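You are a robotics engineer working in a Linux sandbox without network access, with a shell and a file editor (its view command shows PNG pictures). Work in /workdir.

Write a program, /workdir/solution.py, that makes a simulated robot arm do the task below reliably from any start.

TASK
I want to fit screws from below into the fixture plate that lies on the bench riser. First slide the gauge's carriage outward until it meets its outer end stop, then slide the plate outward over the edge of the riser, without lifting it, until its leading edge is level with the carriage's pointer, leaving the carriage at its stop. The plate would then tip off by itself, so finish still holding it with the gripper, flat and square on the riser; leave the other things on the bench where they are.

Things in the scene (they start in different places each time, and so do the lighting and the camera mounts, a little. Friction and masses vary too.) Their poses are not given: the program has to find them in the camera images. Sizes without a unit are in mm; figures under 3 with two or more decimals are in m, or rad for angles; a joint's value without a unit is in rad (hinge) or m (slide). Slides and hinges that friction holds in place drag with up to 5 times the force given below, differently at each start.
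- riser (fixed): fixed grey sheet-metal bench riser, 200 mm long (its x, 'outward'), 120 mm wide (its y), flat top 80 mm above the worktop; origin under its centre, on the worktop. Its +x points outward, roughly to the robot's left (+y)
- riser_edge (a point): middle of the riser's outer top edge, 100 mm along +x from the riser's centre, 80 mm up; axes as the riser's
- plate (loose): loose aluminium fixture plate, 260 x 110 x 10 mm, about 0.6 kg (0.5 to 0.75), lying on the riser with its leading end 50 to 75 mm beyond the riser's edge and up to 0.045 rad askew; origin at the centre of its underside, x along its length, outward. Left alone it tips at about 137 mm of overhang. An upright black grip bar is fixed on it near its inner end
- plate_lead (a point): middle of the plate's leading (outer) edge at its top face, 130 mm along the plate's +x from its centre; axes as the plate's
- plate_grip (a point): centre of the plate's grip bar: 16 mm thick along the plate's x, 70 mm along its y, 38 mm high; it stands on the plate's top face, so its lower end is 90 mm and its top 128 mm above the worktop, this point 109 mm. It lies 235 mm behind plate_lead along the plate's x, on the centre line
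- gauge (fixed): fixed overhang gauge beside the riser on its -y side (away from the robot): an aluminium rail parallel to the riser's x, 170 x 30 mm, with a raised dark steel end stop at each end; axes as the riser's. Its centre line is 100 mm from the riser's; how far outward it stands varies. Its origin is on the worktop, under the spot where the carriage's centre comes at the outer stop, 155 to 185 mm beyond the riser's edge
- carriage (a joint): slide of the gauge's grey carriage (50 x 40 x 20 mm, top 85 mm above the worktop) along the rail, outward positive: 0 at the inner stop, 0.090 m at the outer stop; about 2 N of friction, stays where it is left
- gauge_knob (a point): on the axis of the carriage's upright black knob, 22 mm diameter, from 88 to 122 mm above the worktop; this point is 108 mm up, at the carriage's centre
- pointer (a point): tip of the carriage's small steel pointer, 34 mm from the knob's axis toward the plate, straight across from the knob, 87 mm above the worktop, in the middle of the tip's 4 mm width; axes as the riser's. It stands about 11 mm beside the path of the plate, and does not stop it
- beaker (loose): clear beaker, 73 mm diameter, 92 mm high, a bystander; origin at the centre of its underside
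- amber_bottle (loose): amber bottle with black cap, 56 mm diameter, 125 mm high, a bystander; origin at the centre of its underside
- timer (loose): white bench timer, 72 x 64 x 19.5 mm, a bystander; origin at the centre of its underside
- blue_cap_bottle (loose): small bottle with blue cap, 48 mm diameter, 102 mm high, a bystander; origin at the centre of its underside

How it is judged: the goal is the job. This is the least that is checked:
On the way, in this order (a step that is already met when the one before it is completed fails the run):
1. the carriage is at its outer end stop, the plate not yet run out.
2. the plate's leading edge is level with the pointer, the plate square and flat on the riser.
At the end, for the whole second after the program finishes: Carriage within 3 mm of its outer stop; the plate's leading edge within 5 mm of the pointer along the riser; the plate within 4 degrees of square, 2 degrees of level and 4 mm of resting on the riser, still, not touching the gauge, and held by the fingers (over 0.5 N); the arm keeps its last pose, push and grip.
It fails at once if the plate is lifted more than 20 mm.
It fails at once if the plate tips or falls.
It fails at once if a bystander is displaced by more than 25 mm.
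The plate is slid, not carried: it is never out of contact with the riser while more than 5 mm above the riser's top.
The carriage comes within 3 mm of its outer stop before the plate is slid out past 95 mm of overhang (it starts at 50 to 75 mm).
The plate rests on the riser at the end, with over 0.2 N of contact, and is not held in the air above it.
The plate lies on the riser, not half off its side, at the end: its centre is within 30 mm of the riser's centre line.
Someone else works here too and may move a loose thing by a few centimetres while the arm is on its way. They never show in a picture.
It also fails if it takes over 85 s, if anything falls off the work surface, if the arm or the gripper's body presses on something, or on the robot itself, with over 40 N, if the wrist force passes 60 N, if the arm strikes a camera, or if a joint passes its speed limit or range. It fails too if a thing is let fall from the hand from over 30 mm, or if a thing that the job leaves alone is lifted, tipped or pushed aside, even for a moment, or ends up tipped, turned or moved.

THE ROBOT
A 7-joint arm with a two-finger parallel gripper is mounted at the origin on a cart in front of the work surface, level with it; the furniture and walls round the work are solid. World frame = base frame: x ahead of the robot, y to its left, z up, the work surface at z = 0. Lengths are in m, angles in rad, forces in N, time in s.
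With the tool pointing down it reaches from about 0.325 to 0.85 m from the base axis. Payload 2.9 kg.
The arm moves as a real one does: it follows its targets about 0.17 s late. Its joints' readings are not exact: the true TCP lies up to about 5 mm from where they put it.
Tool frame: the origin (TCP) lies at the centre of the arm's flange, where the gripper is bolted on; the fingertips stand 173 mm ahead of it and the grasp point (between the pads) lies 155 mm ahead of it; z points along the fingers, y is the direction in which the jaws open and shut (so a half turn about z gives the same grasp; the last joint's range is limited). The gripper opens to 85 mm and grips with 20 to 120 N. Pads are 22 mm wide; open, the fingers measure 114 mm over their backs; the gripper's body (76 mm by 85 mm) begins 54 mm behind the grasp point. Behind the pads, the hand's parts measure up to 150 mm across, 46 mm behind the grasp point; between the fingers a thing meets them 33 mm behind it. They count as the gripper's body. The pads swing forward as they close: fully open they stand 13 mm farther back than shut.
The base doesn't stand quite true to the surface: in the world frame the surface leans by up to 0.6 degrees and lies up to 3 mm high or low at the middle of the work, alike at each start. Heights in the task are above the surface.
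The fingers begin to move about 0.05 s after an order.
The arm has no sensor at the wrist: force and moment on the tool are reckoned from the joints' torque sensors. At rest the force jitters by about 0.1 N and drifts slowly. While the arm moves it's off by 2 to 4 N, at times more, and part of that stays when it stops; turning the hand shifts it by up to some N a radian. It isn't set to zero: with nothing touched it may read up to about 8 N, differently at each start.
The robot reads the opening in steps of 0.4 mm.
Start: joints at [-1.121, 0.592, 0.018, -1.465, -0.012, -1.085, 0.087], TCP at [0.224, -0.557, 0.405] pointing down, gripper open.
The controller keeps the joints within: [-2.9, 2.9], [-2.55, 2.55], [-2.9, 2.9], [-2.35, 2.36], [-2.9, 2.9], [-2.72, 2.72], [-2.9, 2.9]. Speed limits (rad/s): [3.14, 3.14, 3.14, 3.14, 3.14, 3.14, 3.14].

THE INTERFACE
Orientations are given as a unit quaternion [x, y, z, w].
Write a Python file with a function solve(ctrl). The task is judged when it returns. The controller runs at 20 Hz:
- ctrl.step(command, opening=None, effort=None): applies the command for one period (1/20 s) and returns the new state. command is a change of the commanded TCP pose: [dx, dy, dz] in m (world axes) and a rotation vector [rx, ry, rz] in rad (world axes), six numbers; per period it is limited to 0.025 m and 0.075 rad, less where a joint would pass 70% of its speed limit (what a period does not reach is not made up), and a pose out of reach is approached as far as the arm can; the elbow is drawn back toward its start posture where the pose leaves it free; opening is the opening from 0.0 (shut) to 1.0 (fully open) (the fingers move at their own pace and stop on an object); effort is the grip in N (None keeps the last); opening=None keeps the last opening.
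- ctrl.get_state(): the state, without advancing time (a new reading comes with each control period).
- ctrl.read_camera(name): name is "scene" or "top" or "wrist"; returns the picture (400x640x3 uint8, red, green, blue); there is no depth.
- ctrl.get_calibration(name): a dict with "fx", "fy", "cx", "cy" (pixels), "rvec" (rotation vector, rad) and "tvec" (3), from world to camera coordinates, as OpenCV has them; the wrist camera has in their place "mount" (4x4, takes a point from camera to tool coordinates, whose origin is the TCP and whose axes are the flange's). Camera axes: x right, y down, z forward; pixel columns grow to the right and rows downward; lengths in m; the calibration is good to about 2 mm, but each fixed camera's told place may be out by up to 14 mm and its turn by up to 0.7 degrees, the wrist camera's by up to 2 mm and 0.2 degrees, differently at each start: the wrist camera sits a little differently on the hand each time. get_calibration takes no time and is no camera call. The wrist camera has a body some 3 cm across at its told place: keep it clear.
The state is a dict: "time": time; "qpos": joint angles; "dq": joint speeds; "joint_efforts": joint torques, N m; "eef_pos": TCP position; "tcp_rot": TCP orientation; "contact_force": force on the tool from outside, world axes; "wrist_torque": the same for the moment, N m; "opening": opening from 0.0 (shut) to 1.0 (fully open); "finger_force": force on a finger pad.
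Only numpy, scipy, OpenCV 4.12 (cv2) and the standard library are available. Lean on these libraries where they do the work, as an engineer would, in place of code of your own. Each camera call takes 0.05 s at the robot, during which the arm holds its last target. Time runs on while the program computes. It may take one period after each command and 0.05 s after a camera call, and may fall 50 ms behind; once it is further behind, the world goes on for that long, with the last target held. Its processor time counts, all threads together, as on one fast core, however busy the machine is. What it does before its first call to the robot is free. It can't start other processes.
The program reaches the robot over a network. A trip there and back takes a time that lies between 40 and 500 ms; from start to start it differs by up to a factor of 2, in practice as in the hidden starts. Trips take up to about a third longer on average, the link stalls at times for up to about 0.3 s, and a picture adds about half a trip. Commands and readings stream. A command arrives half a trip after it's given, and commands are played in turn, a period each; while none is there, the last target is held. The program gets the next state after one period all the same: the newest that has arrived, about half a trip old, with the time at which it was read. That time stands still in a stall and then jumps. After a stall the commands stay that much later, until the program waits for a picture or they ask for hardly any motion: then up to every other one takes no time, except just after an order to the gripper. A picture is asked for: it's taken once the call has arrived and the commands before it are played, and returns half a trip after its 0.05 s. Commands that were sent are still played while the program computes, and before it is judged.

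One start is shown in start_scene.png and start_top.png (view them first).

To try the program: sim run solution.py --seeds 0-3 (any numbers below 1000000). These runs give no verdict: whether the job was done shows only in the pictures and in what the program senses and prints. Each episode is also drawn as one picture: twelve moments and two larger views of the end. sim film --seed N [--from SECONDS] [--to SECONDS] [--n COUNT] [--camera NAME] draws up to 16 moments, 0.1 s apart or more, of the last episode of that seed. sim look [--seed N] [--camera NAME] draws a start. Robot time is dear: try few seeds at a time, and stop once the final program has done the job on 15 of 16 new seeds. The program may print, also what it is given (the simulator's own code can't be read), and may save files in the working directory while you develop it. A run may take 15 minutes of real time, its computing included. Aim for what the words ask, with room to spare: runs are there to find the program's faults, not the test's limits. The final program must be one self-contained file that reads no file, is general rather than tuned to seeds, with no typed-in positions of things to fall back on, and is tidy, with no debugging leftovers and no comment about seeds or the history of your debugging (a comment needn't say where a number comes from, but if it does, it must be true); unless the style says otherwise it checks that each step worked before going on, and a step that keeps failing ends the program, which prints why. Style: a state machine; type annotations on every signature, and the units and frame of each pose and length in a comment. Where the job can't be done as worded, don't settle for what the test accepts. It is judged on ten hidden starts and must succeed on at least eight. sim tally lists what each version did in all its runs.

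View /workdir/start_scene.png

View /workdir/start_top.png

```bash
cd /workdir; ls -la; sim --help; sim run --help; sim look --help; sim film --help; nproc; python3 -c "import cv2,scipy;print(cv2.__version__,scipy.__version__)"; python3 -c "import matplotlib"
```

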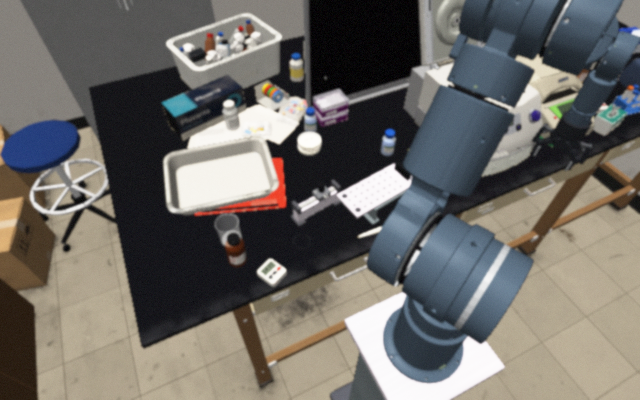

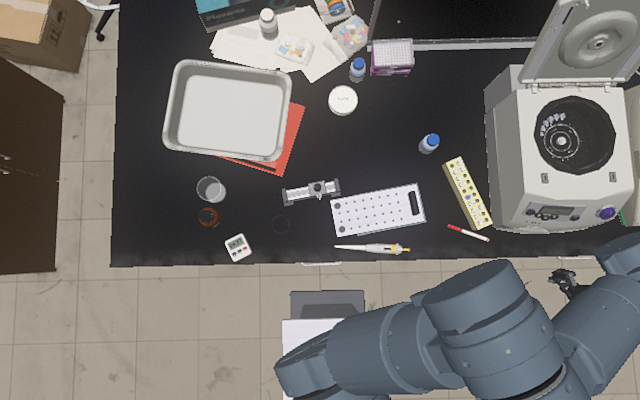

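```text
total 804
drwxr-xr-x  3 agent agent   4096 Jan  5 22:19 .
drwxr-xr-x 23 root  root    4096 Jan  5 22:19 ..
drwxr-xr-x  2 agent agent   4096 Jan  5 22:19 pics
-rw-r--r--  1 agent agent 423040 Jan  1  1970 start_scene.png
-rw-r--r--  1 agent agent 384204 Jan  1  1970 start_top.png
usage: sim [-h] {run,look,film,tally} ...

positional arguments:
  {run,look,film,tally}

options:
  -h, --help            show this help message and exit
usage: sim run [-h] [--seeds SEEDS] [--film] program

positional arguments:
  program

options:
  -h, --help     show this help message and exit
  --seeds SEEDS
  --film
usage: sim look [-h] [--seed SEED] [--camera CAMERA]

options:
  -h, --help       show this help message and exit
  --seed SEED
  --camera CAMERA
usage: sim film [-h] [--seed SEED] [--from START] [--to STOP] [--n N]
                [--camera CAMERA]

options:
  -h, --help       show this help message and exit
  --seed SEED
  --from START
  --to STOP
  --n N
  --camera CAMERA
4
4.12.0 1.16.1
Traceback (most recent call last):
  File "<string>", line 1, in <module>
    import matplotlib
ModuleNotFoundError: No module named 'matplotlib'
```

```bash
cd /workdir; for s in 1 2 3 4 5 6; do sim look --seed $s --camera top; done; sim look --seed 1 --camera wrist; ls pics
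mkdir -p dev; cat > dev/p0.py <<'E'
import numpy as np, cv2
def solve(ctrl):
    np.set_printoptions(precision=4,suppress=True)
    for n in ['scene','top','wrist']:
        print(n, ctrl.get_calibration(n))
    print(ctrl.get_state())
    for i in range(5):
        print(ctrl.step([0]*6)['time'])
    ctrl.read_camera('top'); print(ctrl.get_state()['time'])
E
sim run dev/p0.py --seeds 0
```

```text
picture: /workdir/pics/look_1.png
picture: /workdir/pics/look_2.png
picture: /workdir/pics/look_3.png
picture: /workdir/pics/look_4.png
picture: /workdir/pics/look_5.png
picture: /workdir/pics/look_6.png
picture: /workdir/pics/look_7.png
look_1.png
look_2.png
look_3.png
look_4.png
look_5.png
look_6.png
look_7.png
seed 0: ran (2.03 s)
  peaks (forces smoothed over 0.04 s; joint_speed as a share of its limit): {'wrist_N': 0.13, 'joint_speed': 0.0}
  printed:
    scene {'fx': 407.1749384430862, 'fy': 407.1749384430862, 'cx': 320.21255824136495, 'cy': 197.85580597874102, 'rvec': array([ 1.3534, -2.2996,  0.7999]), 'tvec': array([0.2707, 0.3673, 1.1013])}
    top {'fx': 451.41833275931936, 'fy': 451.41833275931936, 'cx': 312.86444089190377, 'cy': 192.17332053723288, 'rvec': array([ 2.1557, -2.1617,  0.141 ]), 'tvec': array([0.0751, 0.5345, 1.3411])}
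    wrist {'fx': 397.3810405427031, 'fy': 397.3810405427031, 'cx': 319.84117952692725, 'cy': 193.96631552279152, 'mount': array([[-0.0008, -0.9566, -0.2912,  0.0735],
           [ 1.    , -0.0004, -0.0014, -0.0232],
           [ 0.0012, -0.2912,  0.9566,  0.0301],
           [ 0.    ,  0.    ,  0.    ,  1.    ]])}
    {'time': 0.0, 'qpos': array([-1.1215,  0.592 ,  0.0199, -1.4651, -0.0105, -1.0849,  0.0872]), 'dq': array([-0.0058, -0.0013, -0.0044,  0.0006, -0.0002,  0.002 ,  0.0002]), 'joint_efforts': array([  -1.887 , -129.4135,   -8.9662,   41.8826,   -2.8945,    0.3754,
              0.1282]), 'eef_pos': array([ 0.225 , -0.5563,  0.4043]), 'tcp_rot': array([ 0.8289, -0.5594,  0.0003, -0.0009]), 'contact_force': array([ 2.4746,  2.4505, -3.9574]), 'wrist_torque': array([ 0.3961, -0.2292,  0.1047]), 'finger_force': 0.0, 'opening': 0.9985362997658079}
    0.0
    0.0
    0.0
    0.0417
    0.1167
    0.5833
seed 0 drawn, picture: /workdir/pics/film_1_0.png
1 run
```

```bash
cd /workdir; python3 -c "
import cv2,numpy as np
im=[cv2.imread(f'pics/look_{i}.png') for i in range(1,7)]
print(im[0].shape)
cv2.imwrite('dev/m.png',np.vstack([np.hstack(im[i:i+2]) for i in (0,2,4)]))"
```

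View /workdir/dev/m.png

View /workdir/pics/look_7.png

View /workdir/pics/film_1_0.png

```text
(400, 640, 3)
```

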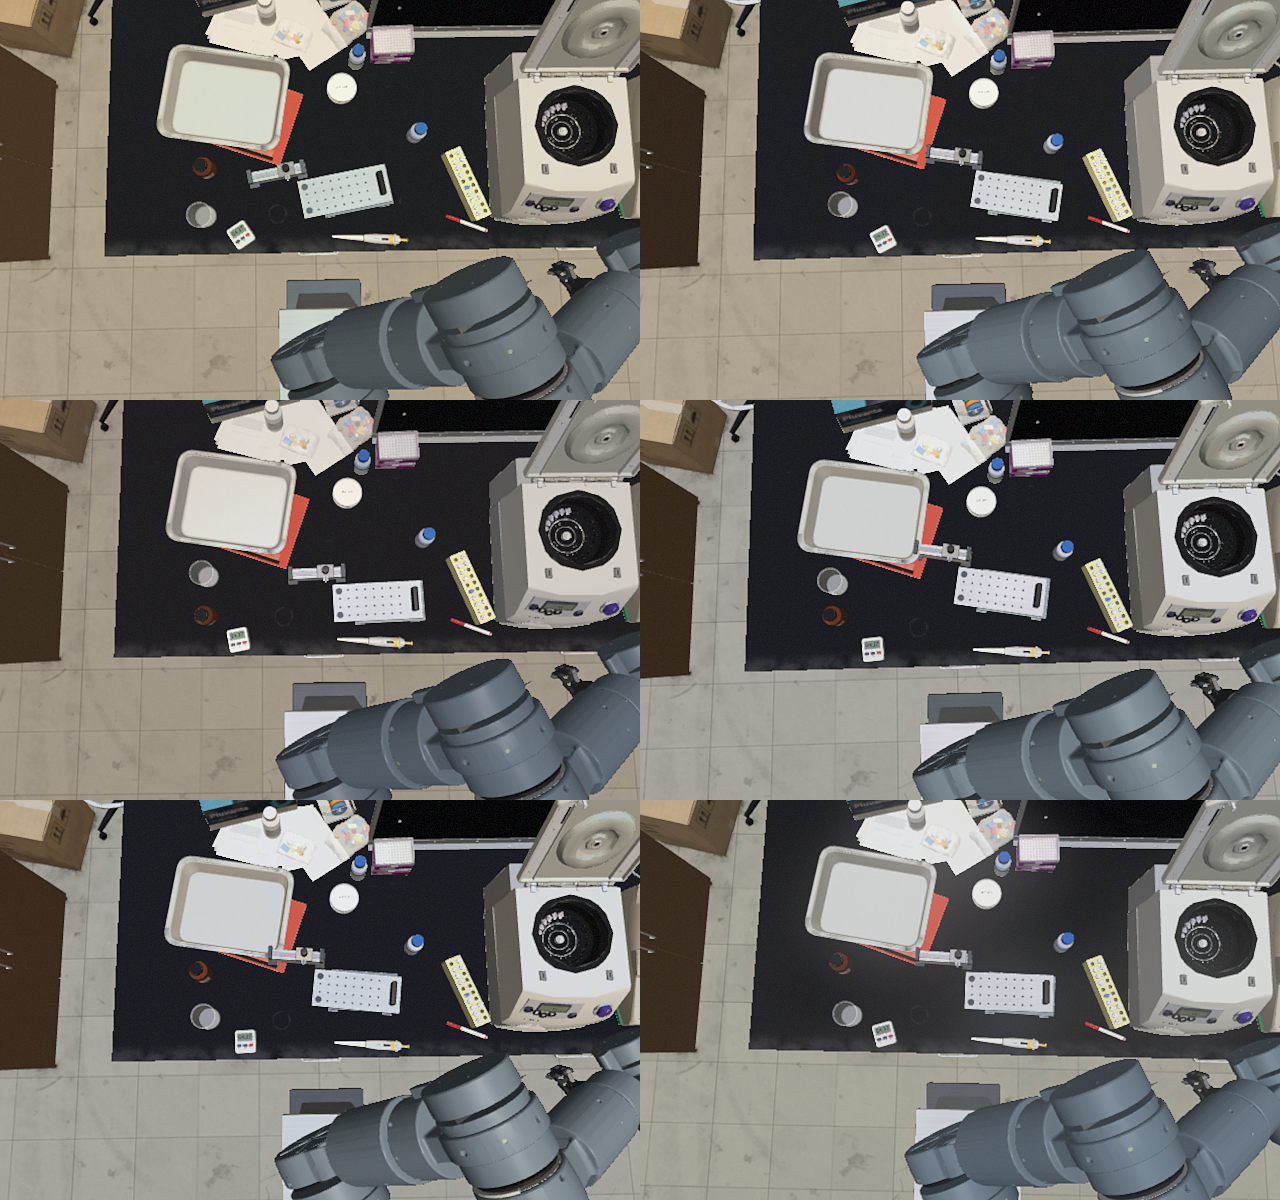

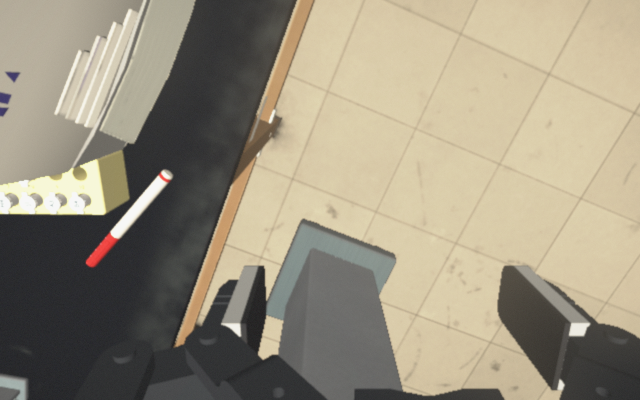

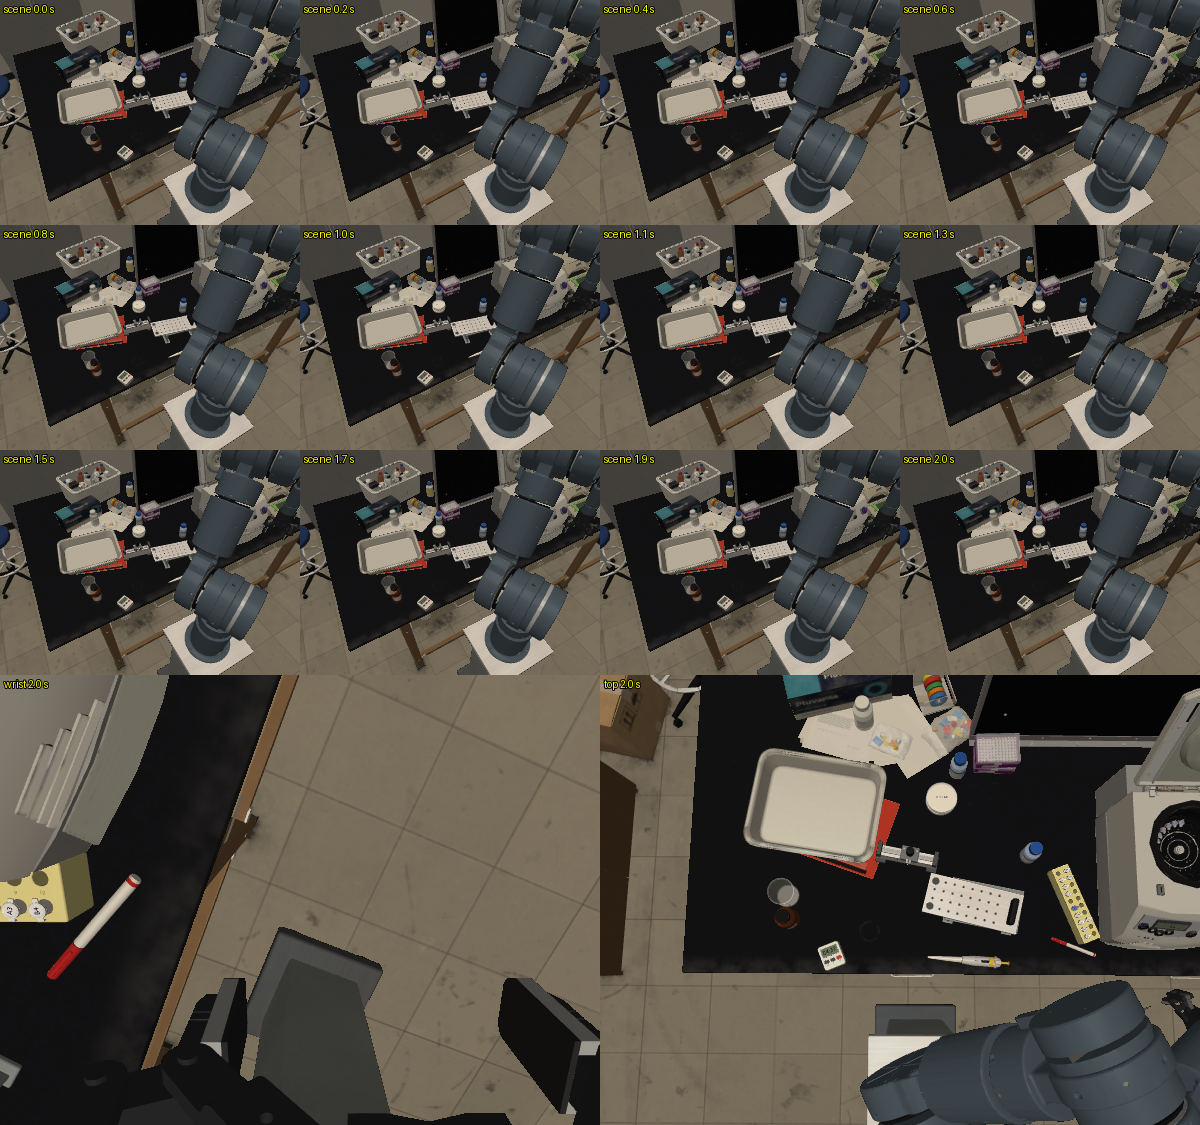

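```bash
cd /workdir; mkdir -p data; cat > dev/p1.py <<'E'
import numpy as np, cv2, pickle, time
from scipy.spatial.transform import Rotation as Rot
def solve(ctrl):
    np.set_printoptions(precision=4,suppress=True)
    cal={n:ctrl.get_calibration(n) for n in ['scene','top','wrist']}
    top=ctrl.read_camera('top'); c=cal['top']
    K=np.array([[c['fx'],0,c['cx']],[0,c['fy'],c['cy']],[0,0,1]]);R=Rot.from_rotvec(c['rvec']).as_matrix()
    H=K@np.c_[R[:,0]*.002,R[:,1]*.002,R@[.3,-.4,.09]+c['tvec']]
    g=cv2.warpPerspective(top.min(2),H,(250,400),flags=cv2.WARP_INVERSE_MAP|cv2.INTER_LINEAR)
    m=cv2.morphologyEx((g>120).astype(np.uint8),cv2.MORPH_OPEN,np.ones((3,3)))
    best=None
    for k in cv2.findContours(m,cv2.RETR_EXTERNAL,cv2.CHAIN_APPROX_NONE)[0]:
        (x,y),(w,h),a=cv2.minAreaRect(k)
        if w<h:w,h,a=h,w,a+90
        e=abs(w-130)+abs(h-55)
        if best is None or e<best[0]:best=(e,.3+x*.002,-.4+y*.002,np.radians(a%180))
    print(best)
    p=np.array([best[1],best[2],0]);a=best[3]
    ex=np.array([np.cos(a),np.sin(a),0]);ey=np.array([-ex[1],ex[0],0]);ez=np.array([0,0,1.])
    Rt=Rot.from_matrix(np.c_[-ey,-ex,-ez])
    s=ctrl.get_state();cur=[s['eef_pos'].copy(),Rot.from_quat(s['tcp_rot'])]
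    log=[];shots=[]
    def move(q,Rq,T,op=None):
        n=int(T*20);d=np.r_[q-cur[0],(Rq*cur[1].inv()).as_rotvec()]
        u=np.linspace(0,1,n+1);u=10*u**3-15*u**4+6*u**5
        for k in np.diff(u):log.append(ctrl.step(d*k,op))
        cur[:]=[q,Rq]
        for i in range(14):log.append(ctrl.step([0]*6))
        im=ctrl.read_camera('wrist');s=ctrl.get_state();shots.append((im,s))
        print(s['time'],s['eef_pos']-q,(Rot.from_quat(s['tcp_rot'])*Rq.inv()).as_rotvec(),s['contact_force'],s['qpos'])
    move(p+.08*ex-.02*ey+.44*ez,Rt,3.5)
    top2=ctrl.read_camera('top')
    move(p+.18*ex-.06*ey+.33*ez,Rt,1.5)
    move(p-.06*ex+.33*ez,Rt,2)
    move(p+.0*ex+.32*ez,Rt,1,0.2)
    pickle.dump(dict(cal=cal,top=top,shots=shots,log=log,top3=ctrl.read_camera('top'),scene3=ctrl.read_camera('scene'),p=p,a=a),open(f'data/a_{int(p[0]*1e4)}.pkl','wb'))
E
sim run dev/p1.py --seeds 0-2; ls data
```

```text
seed 0: ran (15.97 s)
  peaks (forces smoothed over 0.04 s; joint_speed as a share of its limit): {'wrist_N': 1.34, 'joint_speed': 0.18}
  printed:
    (11.567272186279297, 0.5150066528320312, -0.12383776855468753, np.float64(1.3646751152738157))
    5.0583 [-0.0009 -0.0002  0.0002] [-0.002   0.0003 -0.0008] [-6.9512  0.2129 -6.2066] [-0.0864  0.4401  0.1171 -1.6087 -0.0583 -1.0965  0.2531]
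    8.1667 [-0.0007 -0.0003  0.0003] [-0.0022 -0.0008 -0.0009] [-4.2884  1.0122 -5.2367] [ 0.0966  0.6781  0.0733 -1.5282 -0.0599 -0.9369  0.3963]
    11.4 [-0.0028 -0.0013  0.0011] [-0.0019 -0.0005 -0.0037] [-7.8743  0.8992 -5.5351] [-0.2396  0.5821 -0.0354 -1.7356  0.0242 -0.8233 -0.0757]
    13.6 [-0.0016 -0.0002 -0.0002] [-0.0017  0.0015 -0.002 ] [-6.5018  0.0567 -3.9538] [-0.1102  0.599  -0.0546 -1.7488  0.0404 -0.796   0.0245]
seed 1: ran (15.52 s)
  peaks (forces smoothed over 0.04 s; joint_speed as a share of its limit): {'wrist_N': 1.36, 'joint_speed': 0.21}
  printed:
    (5.749408721923828, 0.48332220458984376, -0.02524670410156249, np.float64(1.7461905515803748))
    4.8917 [-0.0008 -0.0002  0.0002] [-0.002  -0.0005 -0.0007] [ 0.6775  4.7939 -1.7384] [ 0.1176  0.3257  0.1229 -1.7878 -0.0481 -1.0308  0.0842]
    8.0083 [-0.0005 -0.0001  0.0002] [-0.0012 -0.0023 -0.0008] [1.8293 2.9198 0.4331] [ 0.376   0.5677  0.0288 -1.7541 -0.024  -0.8185  0.2421]
    11.175 [-0.0003 -0.0012  0.0019] [-0.0022 -0.0067 -0.0025] [ 3.7597  4.912  -1.0121] [-0.0302  0.5401 -0.0663 -1.8206  0.0463 -0.7754 -0.2928]
    13.3 [-0.0018 -0.0003  0.0001] [-0.0018  0.0005 -0.0017] [1.5309 4.8005 1.3122] [ 0.1139  0.5435 -0.0958 -1.8679  0.0712 -0.734  -0.1948]
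seed 2: ran (15.65 s)
  peaks (forces smoothed over 0.04 s; joint_speed as a share of its limit): {'wrist_N': 1.33, 'joint_speed': 0.18}
  printed:
    (11.213790893554688, 0.49652346801757813, -0.12391641235351564, np.float64(1.3971252005242132))
    4.9583 [-0.0009 -0.0003  0.0002] [-0.002   0.0002 -0.0008] [ 2.5308  1.0671 -1.7773] [-0.0769  0.405   0.1025 -1.6664 -0.0482 -1.0728  0.2149]
    7.975 [-0.0007 -0.0003  0.0003] [-0.0021 -0.001  -0.0009] [-1.7583  0.7363 -3.9379] [ 0.119   0.6444  0.0528 -1.5989 -0.0433 -0.8987  0.3627]
    11.1833 [-0.0029 -0.001   0.0011] [-0.0018 -0.0006 -0.0034] [ 0.8619  0.1905 -4.5202] [-0.237   0.563  -0.0511 -1.7761  0.0357 -0.8023 -0.1279]
    13.3417 [-0.0017 -0.0002 -0.0002] [-0.0017  0.0015 -0.0019] [-0.4787 -0.7876 -3.7398] [-0.1026  0.5777 -0.0722 -1.7956  0.0538 -0.7713 -0.0262]
seed 0 drawn, picture: /workdir/pics/film_4_0.png
seed 1 drawn, picture: /workdir/pics/film_4_1.png
seed 2 drawn, picture: /workdir/pics/film_4_2.png
3 run
a_4833.pkl
a_4965.pkl
a_5150.pkl
```

```bash
cd /workdir; python3 -c "
import cv2,numpy as np,pickle
for f in ['4833','5150']:
  d=pickle.load(open(f'data/a_{f}.pkl','rb'))
  im=[s[0] for s in d['shots']]+[d['top3'],d['scene3']]
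  cv2.imwrite(f'dev/m{f}.png',np.vstack([np.hstack(im[i:i+2]) for i in (0,2,4)])[...,::-1])
np.set_printoptions(precision=4,suppress=True,linewidth=150)
for s in d['log'][150:215:2]:print(s['time'],s['eef_pos'],s['contact_force'],s['qpos'][2],s['opening'])
"
```

View /workdir/dev/m4833.png

View /workdir/dev/m5150.png

```text
9.3667 [ 0.5861 -0.0093  0.3294] [-4.8993  2.2731 -6.247 ] 0.038152885633690604 0.9985362997658079
9.4333 [ 0.5806 -0.0213  0.3303] [-8.3472  0.9968 -4.9568] 0.03264662359856073 0.9985362997658079
9.5667 [ 0.5683 -0.047   0.3306] [-7.5241  1.155  -4.5249] 0.021709824013855784 0.9985362997658079
9.6333 [ 0.5617 -0.0606  0.3306] [-7.0163  1.1425 -5.2021] 0.016300407048711007 0.9985362997658079
9.7583 [ 0.5492 -0.0865  0.3307] [-6.1442  0.391  -4.9696] 0.006708272160136361 0.9985362997658079
9.8667 [ 0.5386 -0.1082  0.3309] [-7.0421  1.0182 -5.4624] -0.000641344594939402 0.9985362997658079
9.95 [ 0.531  -0.1239  0.3309] [-6.3575 -0.4165 -4.6699] -0.005588209677581588 0.9985362997658079
10.0667 [ 0.5215 -0.1434  0.331 ] [-5.4088  1.1082 -4.9199] -0.011426739898234064 0.9985362997658079
10.1667 [ 0.5147 -0.1572  0.331 ] [-5.1222  0.9858 -5.6626] -0.015475887238114465 0.9985362997658079
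10.2417 [ 0.5106 -0.1655  0.3308] [-6.0757  0.7632 -4.5555] -0.017721212200288695 0.9985362997658079
10.3667 [ 0.5057 -0.1751  0.3305] [-7.2346  0.133  -3.6043] -0.02055922557258835 0.9985362997658079
10.4667 [ 0.5035 -0.1796  0.3303] [-5.5186  2.3466 -5.3576] -0.022501394827469334 0.9985362997658079
10.55 [ 0.5026 -0.1814  0.3303] [-6.9589  2.0553 -4.9496] -0.023916164987752182 0.9985362997658079
10.6667 [ 0.502  -0.1822  0.3305] [-5.8022  1.5358 -4.3857] -0.02565007337544333 0.9985362997658079
10.7667 [ 0.5016 -0.1827  0.3306] [-6.6244  1.7795 -4.0508] -0.027168728218676802 0.9985362997658079
10.8667 [ 0.5012 -0.1832  0.3307] [-6.6856  1.8688 -3.3838] -0.02879355585915772 0.9985362997658079
11.4083 [ 0.4999 -0.1838  0.3311] [-7.6899  0.8972 -5.896 ] -0.03542293060034863 0.9985362997658079
11.55 [ 0.5007 -0.183   0.3313] [-7.3572  1.399  -6.0896] -0.03559139496448866 0.9985362997658079
11.65 [ 0.5016 -0.183   0.332 ] [-7.4425  1.1985 -4.9049] -0.035697232897261795 0.9985362997658079
11.7583 [ 0.5018 -0.1829  0.3312] [-7.2198  0.2419 -4.7712] -0.03575431471240173 0.9585948477751756
11.85 [ 0.5018 -0.1828  0.3304] [-6.2261  0.3749 -5.519 ] -0.03615551736851171 0.8165807962529272
11.9333 [ 0.5019 -0.1825  0.3301] [-5.1347  0.7016 -5.3631] -0.03683980333047338 0.6790046838407493
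12.0167 [ 0.5021 -0.1811  0.3299] [-6.3599 -1.662  -6.3409] -0.03798817839238539 0.5281147540983606
12.15 [ 0.504  -0.1748  0.3296] [-5.21   -0.9425 -5.3495] -0.03983431824045938 0.2840281030444965
12.2333 [ 0.5069 -0.1684  0.3293] [-7.1735  0.0862 -4.2111] -0.04086607730058242 0.1997072599531616
12.35 [ 0.5105 -0.1574  0.328 ] [-7.3426  0.8341 -2.7764] -0.04256442134053587 0.1997072599531616
12.4583 [ 0.5113 -0.1455  0.3249] [-6.7897 -0.0297 -5.5529] -0.044021343672808355 0.1997072599531616
12.5583 [ 0.5125 -0.1359  0.3228] [-6.5835  0.9706 -5.1607] -0.04529582409128072 0.1997072599531616
12.625 [ 0.5133 -0.1311  0.3218] [-6.7399  0.6091 -5.6904] -0.046129725201907654 0.1997072599531616
12.7667 [ 0.5142 -0.1254  0.3206] [-5.6964  1.6247 -4.7086] -0.04791096246785918 0.1997072599531616
12.8333 [ 0.5142 -0.1247  0.3205] [-4.9885  0.9675 -4.476 ] -0.048766699076632086 0.1997072599531616
12.9583 [ 0.514  -0.1246  0.3204] [-5.0618  0.1863 -4.356 ] -0.05018271554830657 0.1997072599531616
13.0583 [ 0.5139 -0.1245  0.3203] [-4.7091  0.1697 -4.3681] -0.05097076739680408 0.1997072599531616
```

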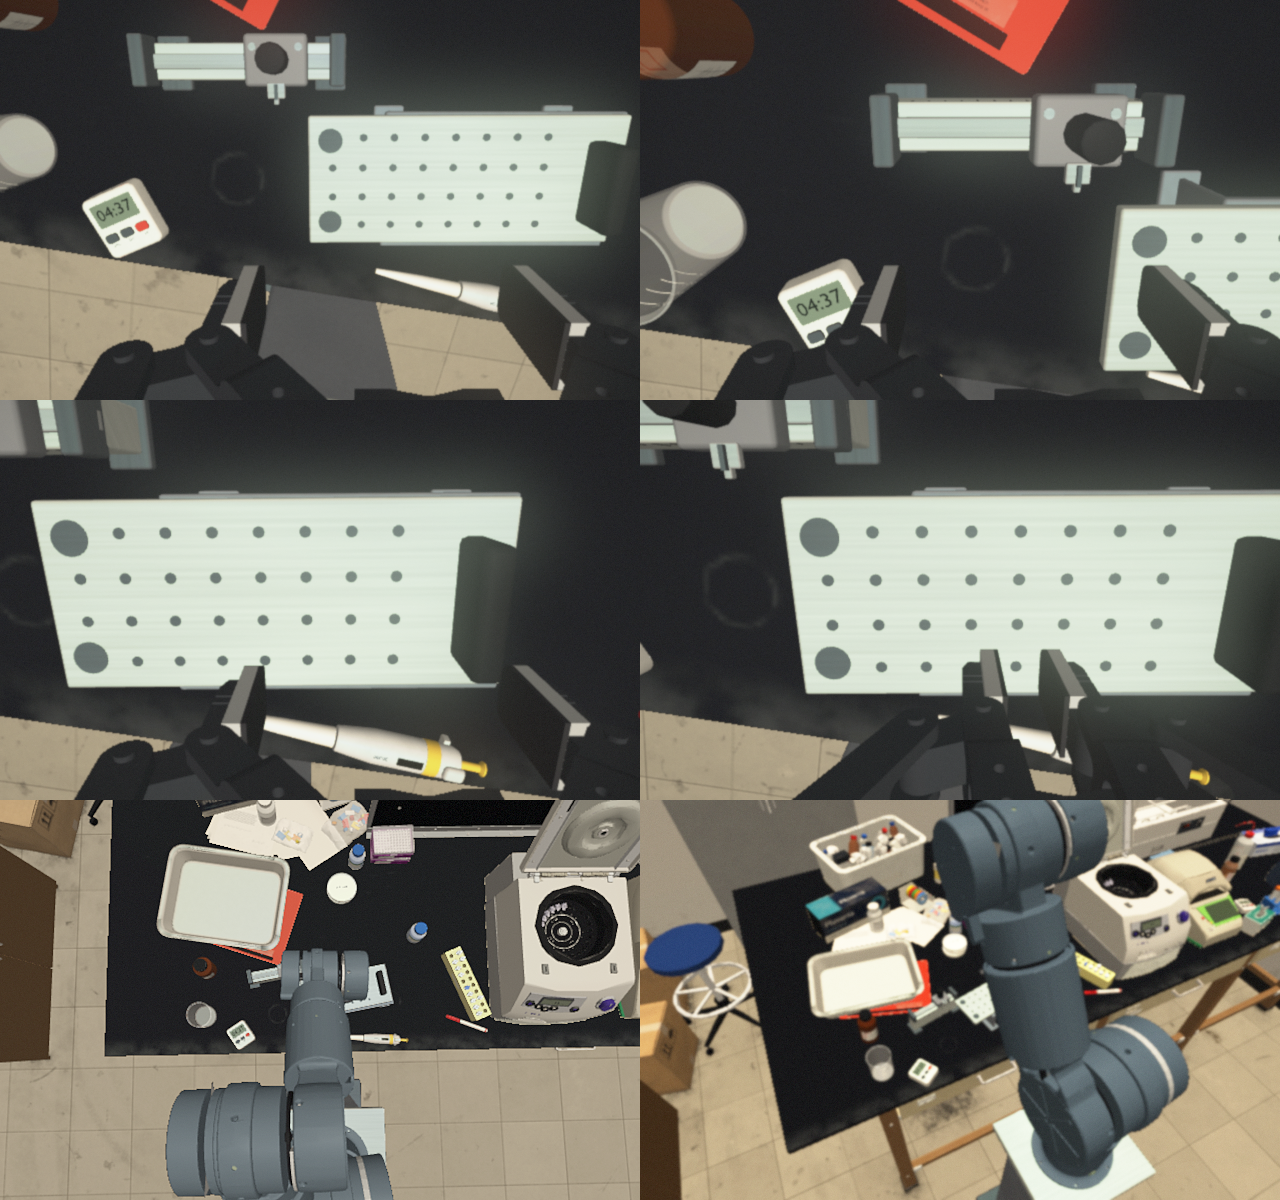

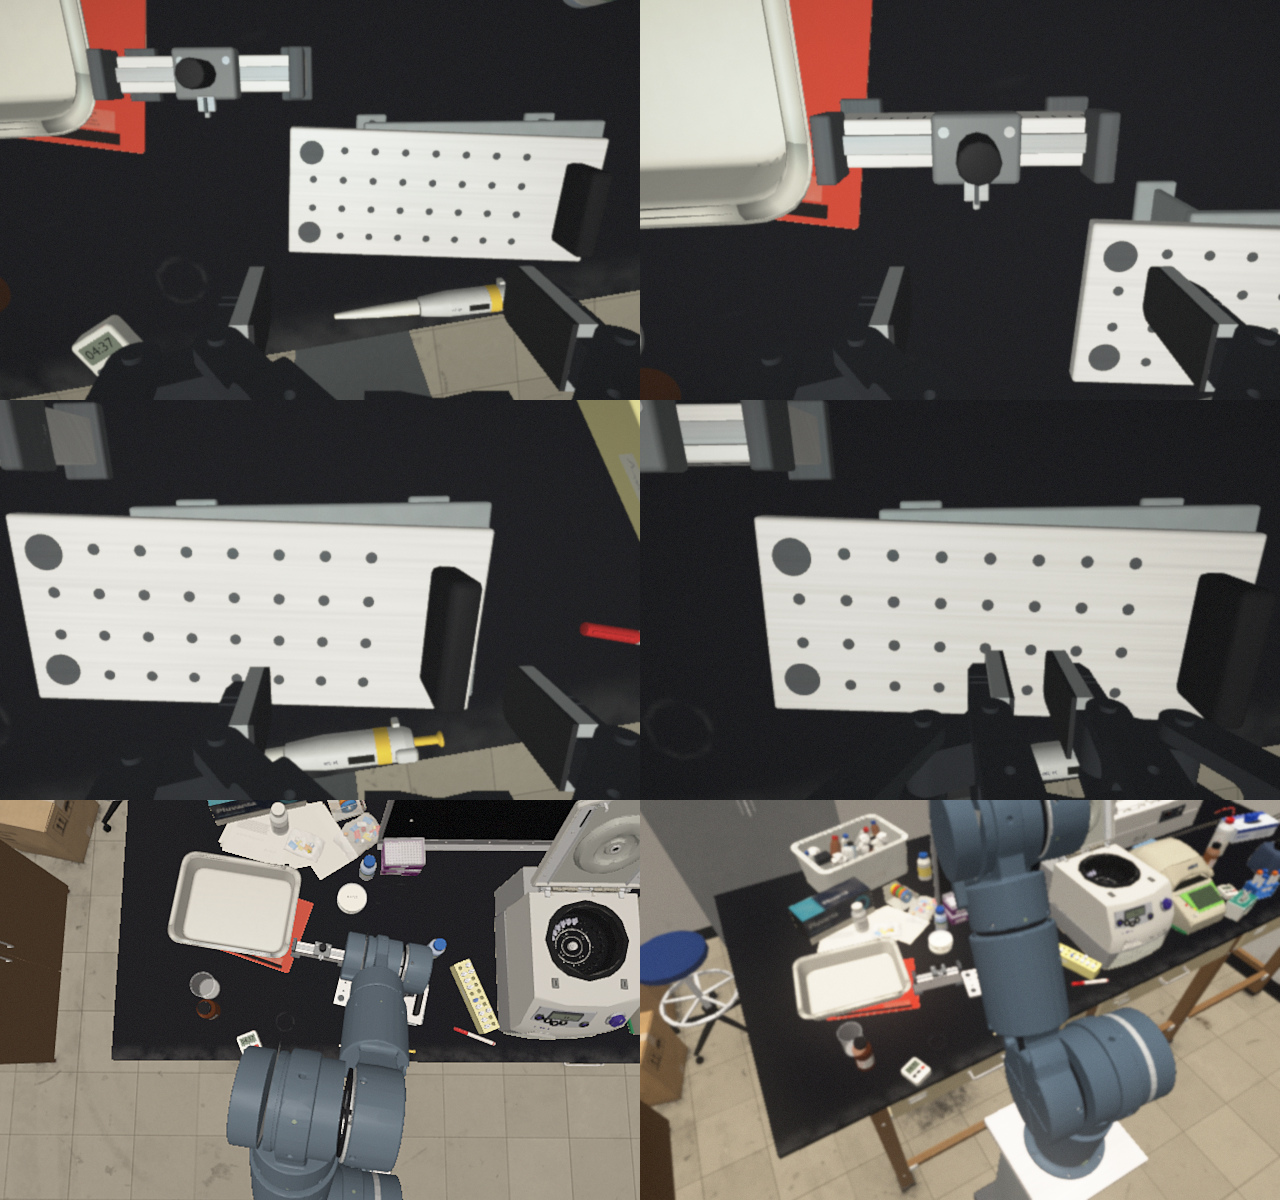

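```bash
cd /workdir; cat > dev/u.py <<'E'
import cv2,numpy as np,pickle,glob
from scipy.spatial.transform import Rotation as Rot
np.set_printoptions(precision=4,suppress=True,linewidth=170)
def cam(cal,s):
    c=cal['wrist'];K=np.array([[c['fx'],0,c['cx']],[0,c['fy'],c['cy']],[0,0,1]])
    T=np.eye(4);T[:3,:3]=Rot.from_quat(s['tcp_rot']).as_matrix();T[:3,3]=s['eef_pos']
    return K,T@c['mount']
def back(K,T,uv,z):
    uv=np.atleast_2d(uv);d=(T[:3,:3]@np.linalg.inv(K)@np.c_[uv,np.ones(len(uv))].T).T
    return T[:3,3]+d*((z-T[2,3])/d[:,2])[:,None]
E
cat > dev/g1.py <<'E'
from u import *
for f in sorted(glob.glob('../data/a_*')):
  d=pickle.load(open(f,'rb'));print(f,{k:v for k,v in d['cal']['wrist'].items() if k!='mount'})
  OP=[];IP=[]
  for k in (0,2,3):
    im,s=d['shots'][k];K,T=cam(d['cal'],s)
    g=cv2.cvtColor(im,cv2.COLOR_RGB2GRAY)
    m=(g>170).astype(np.uint8)
    cs,h=cv2.findContours(m,cv2.RETR_CCOMP,cv2.CHAIN_APPROX_NONE);h=h[0]
    par=np.bincount(h[:,3][h[:,3]>=0]).argmax()
    pts=[]
    for c,hh in zip(cs,h):
      if hh[3]>=0 and 15<cv2.contourArea(c)<2000 and cv2.contourArea(c)*4*np.pi/cv2.arcLength(c,True)**2>.75:
        M=cv2.moments(c);pts.append((M['m10']/M['m00'],M['m01']/M['m00'],M['m00'],hh[3]))
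    pts=np.array(pts);par=np.bincount(pts[:,3].astype(int)).argmax();pts=pts[pts[:,3]==par];W=back(K,T,pts[:,:2],.09)
    big=np.argsort(-pts[:,2])[:2];o=W[big].mean(0);ey=W[big[0]]-W[big[1]];L=np.linalg.norm(ey);ey/=L;ey*=-np.sign(ey[0]);ex=np.cross(ey,[0,0,1])
    q=np.c_[(W-o)@ex,(W-o)@ey]*1000
    sm=np.setdiff1d(range(len(q)),big)
    if k==2 and '4833' in f:print(q.round(1))
    obj=np.c_[np.round(q[sm,0]/25)*25,np.round((q[sm,1]-12.5)/25)*25+12.5,0*sm]/1000
    ok,r,t=cv2.solvePnP(obj,pts[sm,:2].copy(),K,None,flags=cv2.SOLVEPNP_IPPE);r,t=cv2.solvePnPRefineLM(obj,pts[sm,:2].copy(),K,None,r,t)
    OP.append(obj.astype('f4'));IP.append(pts[sm,:2].astype('f4'))
    e=cv2.projectPoints(obj,r,t,K,None)[0][:,0]-pts[sm,:2]
    P=np.eye(4);P[:3,:3]=cv2.Rodrigues(r)[0];P[:3,3]=t.ravel();PW=T@P
    Tp=np.linalg.inv(P)
    out=back(K,Tp,cs[par][:,0],0)*1000
    print(k,len(sm),'rms',e.std().round(2),PW[:3,3],Rot.from_matrix(PW[:3,:3]).as_euler('xyz'),'big',(back(K,Tp,pts[big,:2],0)[:,:2]*1000).ravel().round(1),out.min(0)[:2].round(1),out.max(0)[:2].round(1))
  print(cv2.calibrateCamera(OP,IP,(640,400),K.copy(),None,flags=cv2.CALIB_USE_INTRINSIC_GUESS|cv2.CALIB_FIX_PRINCIPAL_POINT|cv2.CALIB_FIX_FOCAL_LENGTH|cv2.CALIB_ZERO_TANGENT_DIST|cv2.CALIB_FIX_K2|cv2.CALIB_FIX_K3)[:3:2])
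ims=[cv2.resize(pickle.load(open(f,'rb'))['shots'][1][0][70:220,160:560],None,fx=3.5,fy=3.5,interpolation=cv2.INTER_CUBIC) for f in sorted(glob.glob('../data/a_*'))]
cv2.imwrite('m.png',np.vstack(ims)[...,::-1])
E
cd dev; python3 g1.py
```

View /workdir/dev/m.png

```text
../data/a_4833.pkl {'fx': 397.3810405427031, 'fy': 397.3810405427031, 'cx': 319.84117952692725, 'cy': 193.96631552279152}
0 30 rms 0.08 [0.4722 0.0667 0.0883] [0.0098 0.0009 1.7487] big [  2.  -35.1   2.1  34.9] [-238.5  -55.1] [19.4 54.8]
[[ -26.8   37.4]
 [ -76.7   37.1]
 [ -51.8   37.3]
 [-176.4   36.7]
 [-151.4   36.7]
 [-126.5   36.9]
 [   0.    34.9]
 [  -2.    12.5]
 [ -76.6   12.2]
 [ -51.8   12.3]
 [ -26.9   12.3]
 [-151.4   11.7]
 [-126.4   11.9]
 [-101.4   12. ]
 [-176.2   11.6]
 [  -2.1  -12.3]
 [ -76.5  -12.8]
 [ -51.7  -12.6]
 [ -26.9  -12.5]
 [-151.1  -13.2]
 [-126.2  -13.1]
 [-101.3  -12.9]
 [-175.9  -13.4]
 [ -26.9  -37.4]
 [-101.3  -37.7]
 [ -76.5  -37.7]
 [ -51.6  -37.5]
 [-150.9  -38.1]
 [-126.1  -38. ]
 [-175.7  -38.3]
 [   0.   -34.9]]
2 29 rms 0.08 [0.4732 0.0687 0.0887] [0.0114 0.0016 1.7521] big [  2.1 -35.1   2.   34.8] [-238.8  -54.9] [18.7 54.4]
3 28 rms 0.06 [0.4727 0.0666 0.089 ] [0.0109 0.002  1.7495] big [  2.1 -35.1   2.   34.9] [-234.7  -54.9] [18.9 54.3]
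(0.10295267227545905, array([[-0.0011,  0.    ,  0.    ,  0.    ,  0.    ]]))
../data/a_4965.pkl {'fx': 397.3810405427031, 'fy': 397.3810405427031, 'cx': 319.84117952692725, 'cy': 193.96631552279152}
0 30 rms 0.09 [ 0.5049 -0.0193  0.088 ] [0.0075 0.0048 1.3683] big [  1.9 -35.1   1.9  34.9] [-238.6  -54.9] [19.8 54.1]
2 29 rms 0.06 [ 0.506  -0.0179  0.0881] [0.009  0.006  1.3709] big [  2.1 -35.1   2.   34.9] [-238.8  -54.8] [18.9 54.2]
3 25 rms 0.06 [ 0.5052 -0.0193  0.088 ] [0.0082 0.0065 1.3703] big [  2.  -35.1   2.1  34.9] [-238.5  -54.8] [19.  53.7]
(0.10674013685465829, array([[0.0006, 0.    , 0.    , 0.    , 0.    ]]))
../data/a_5150.pkl {'fx': 397.3810405427031, 'fy': 397.3810405427031, 'cx': 319.84117952692725, 'cy': 193.96631552279152}
0 30 rms 0.08 [ 0.533  -0.0165  0.0888] [ 0.0106 -0.0004  1.3271] big [  2. -35.   2.  35.] [-238.7  -54.7] [19.7 53.9]
2 29 rms 0.07 [ 0.5336 -0.0158  0.0894] [0.0092 0.0014 1.3291] big [  2.1 -35.1   2.   34.9] [-239.3  -54.8] [18.8 53.9]
3 26 rms 0.06 [ 0.5331 -0.017   0.0891] [0.0087 0.0022 1.3287] big [  2.  -35.1   2.   34.9] [-238.4  -54.4] [18.8 53.6]
(0.09951960167441985, array([[0.0004, 0.    , 0.    , 0.    , 0.    ]]))
```

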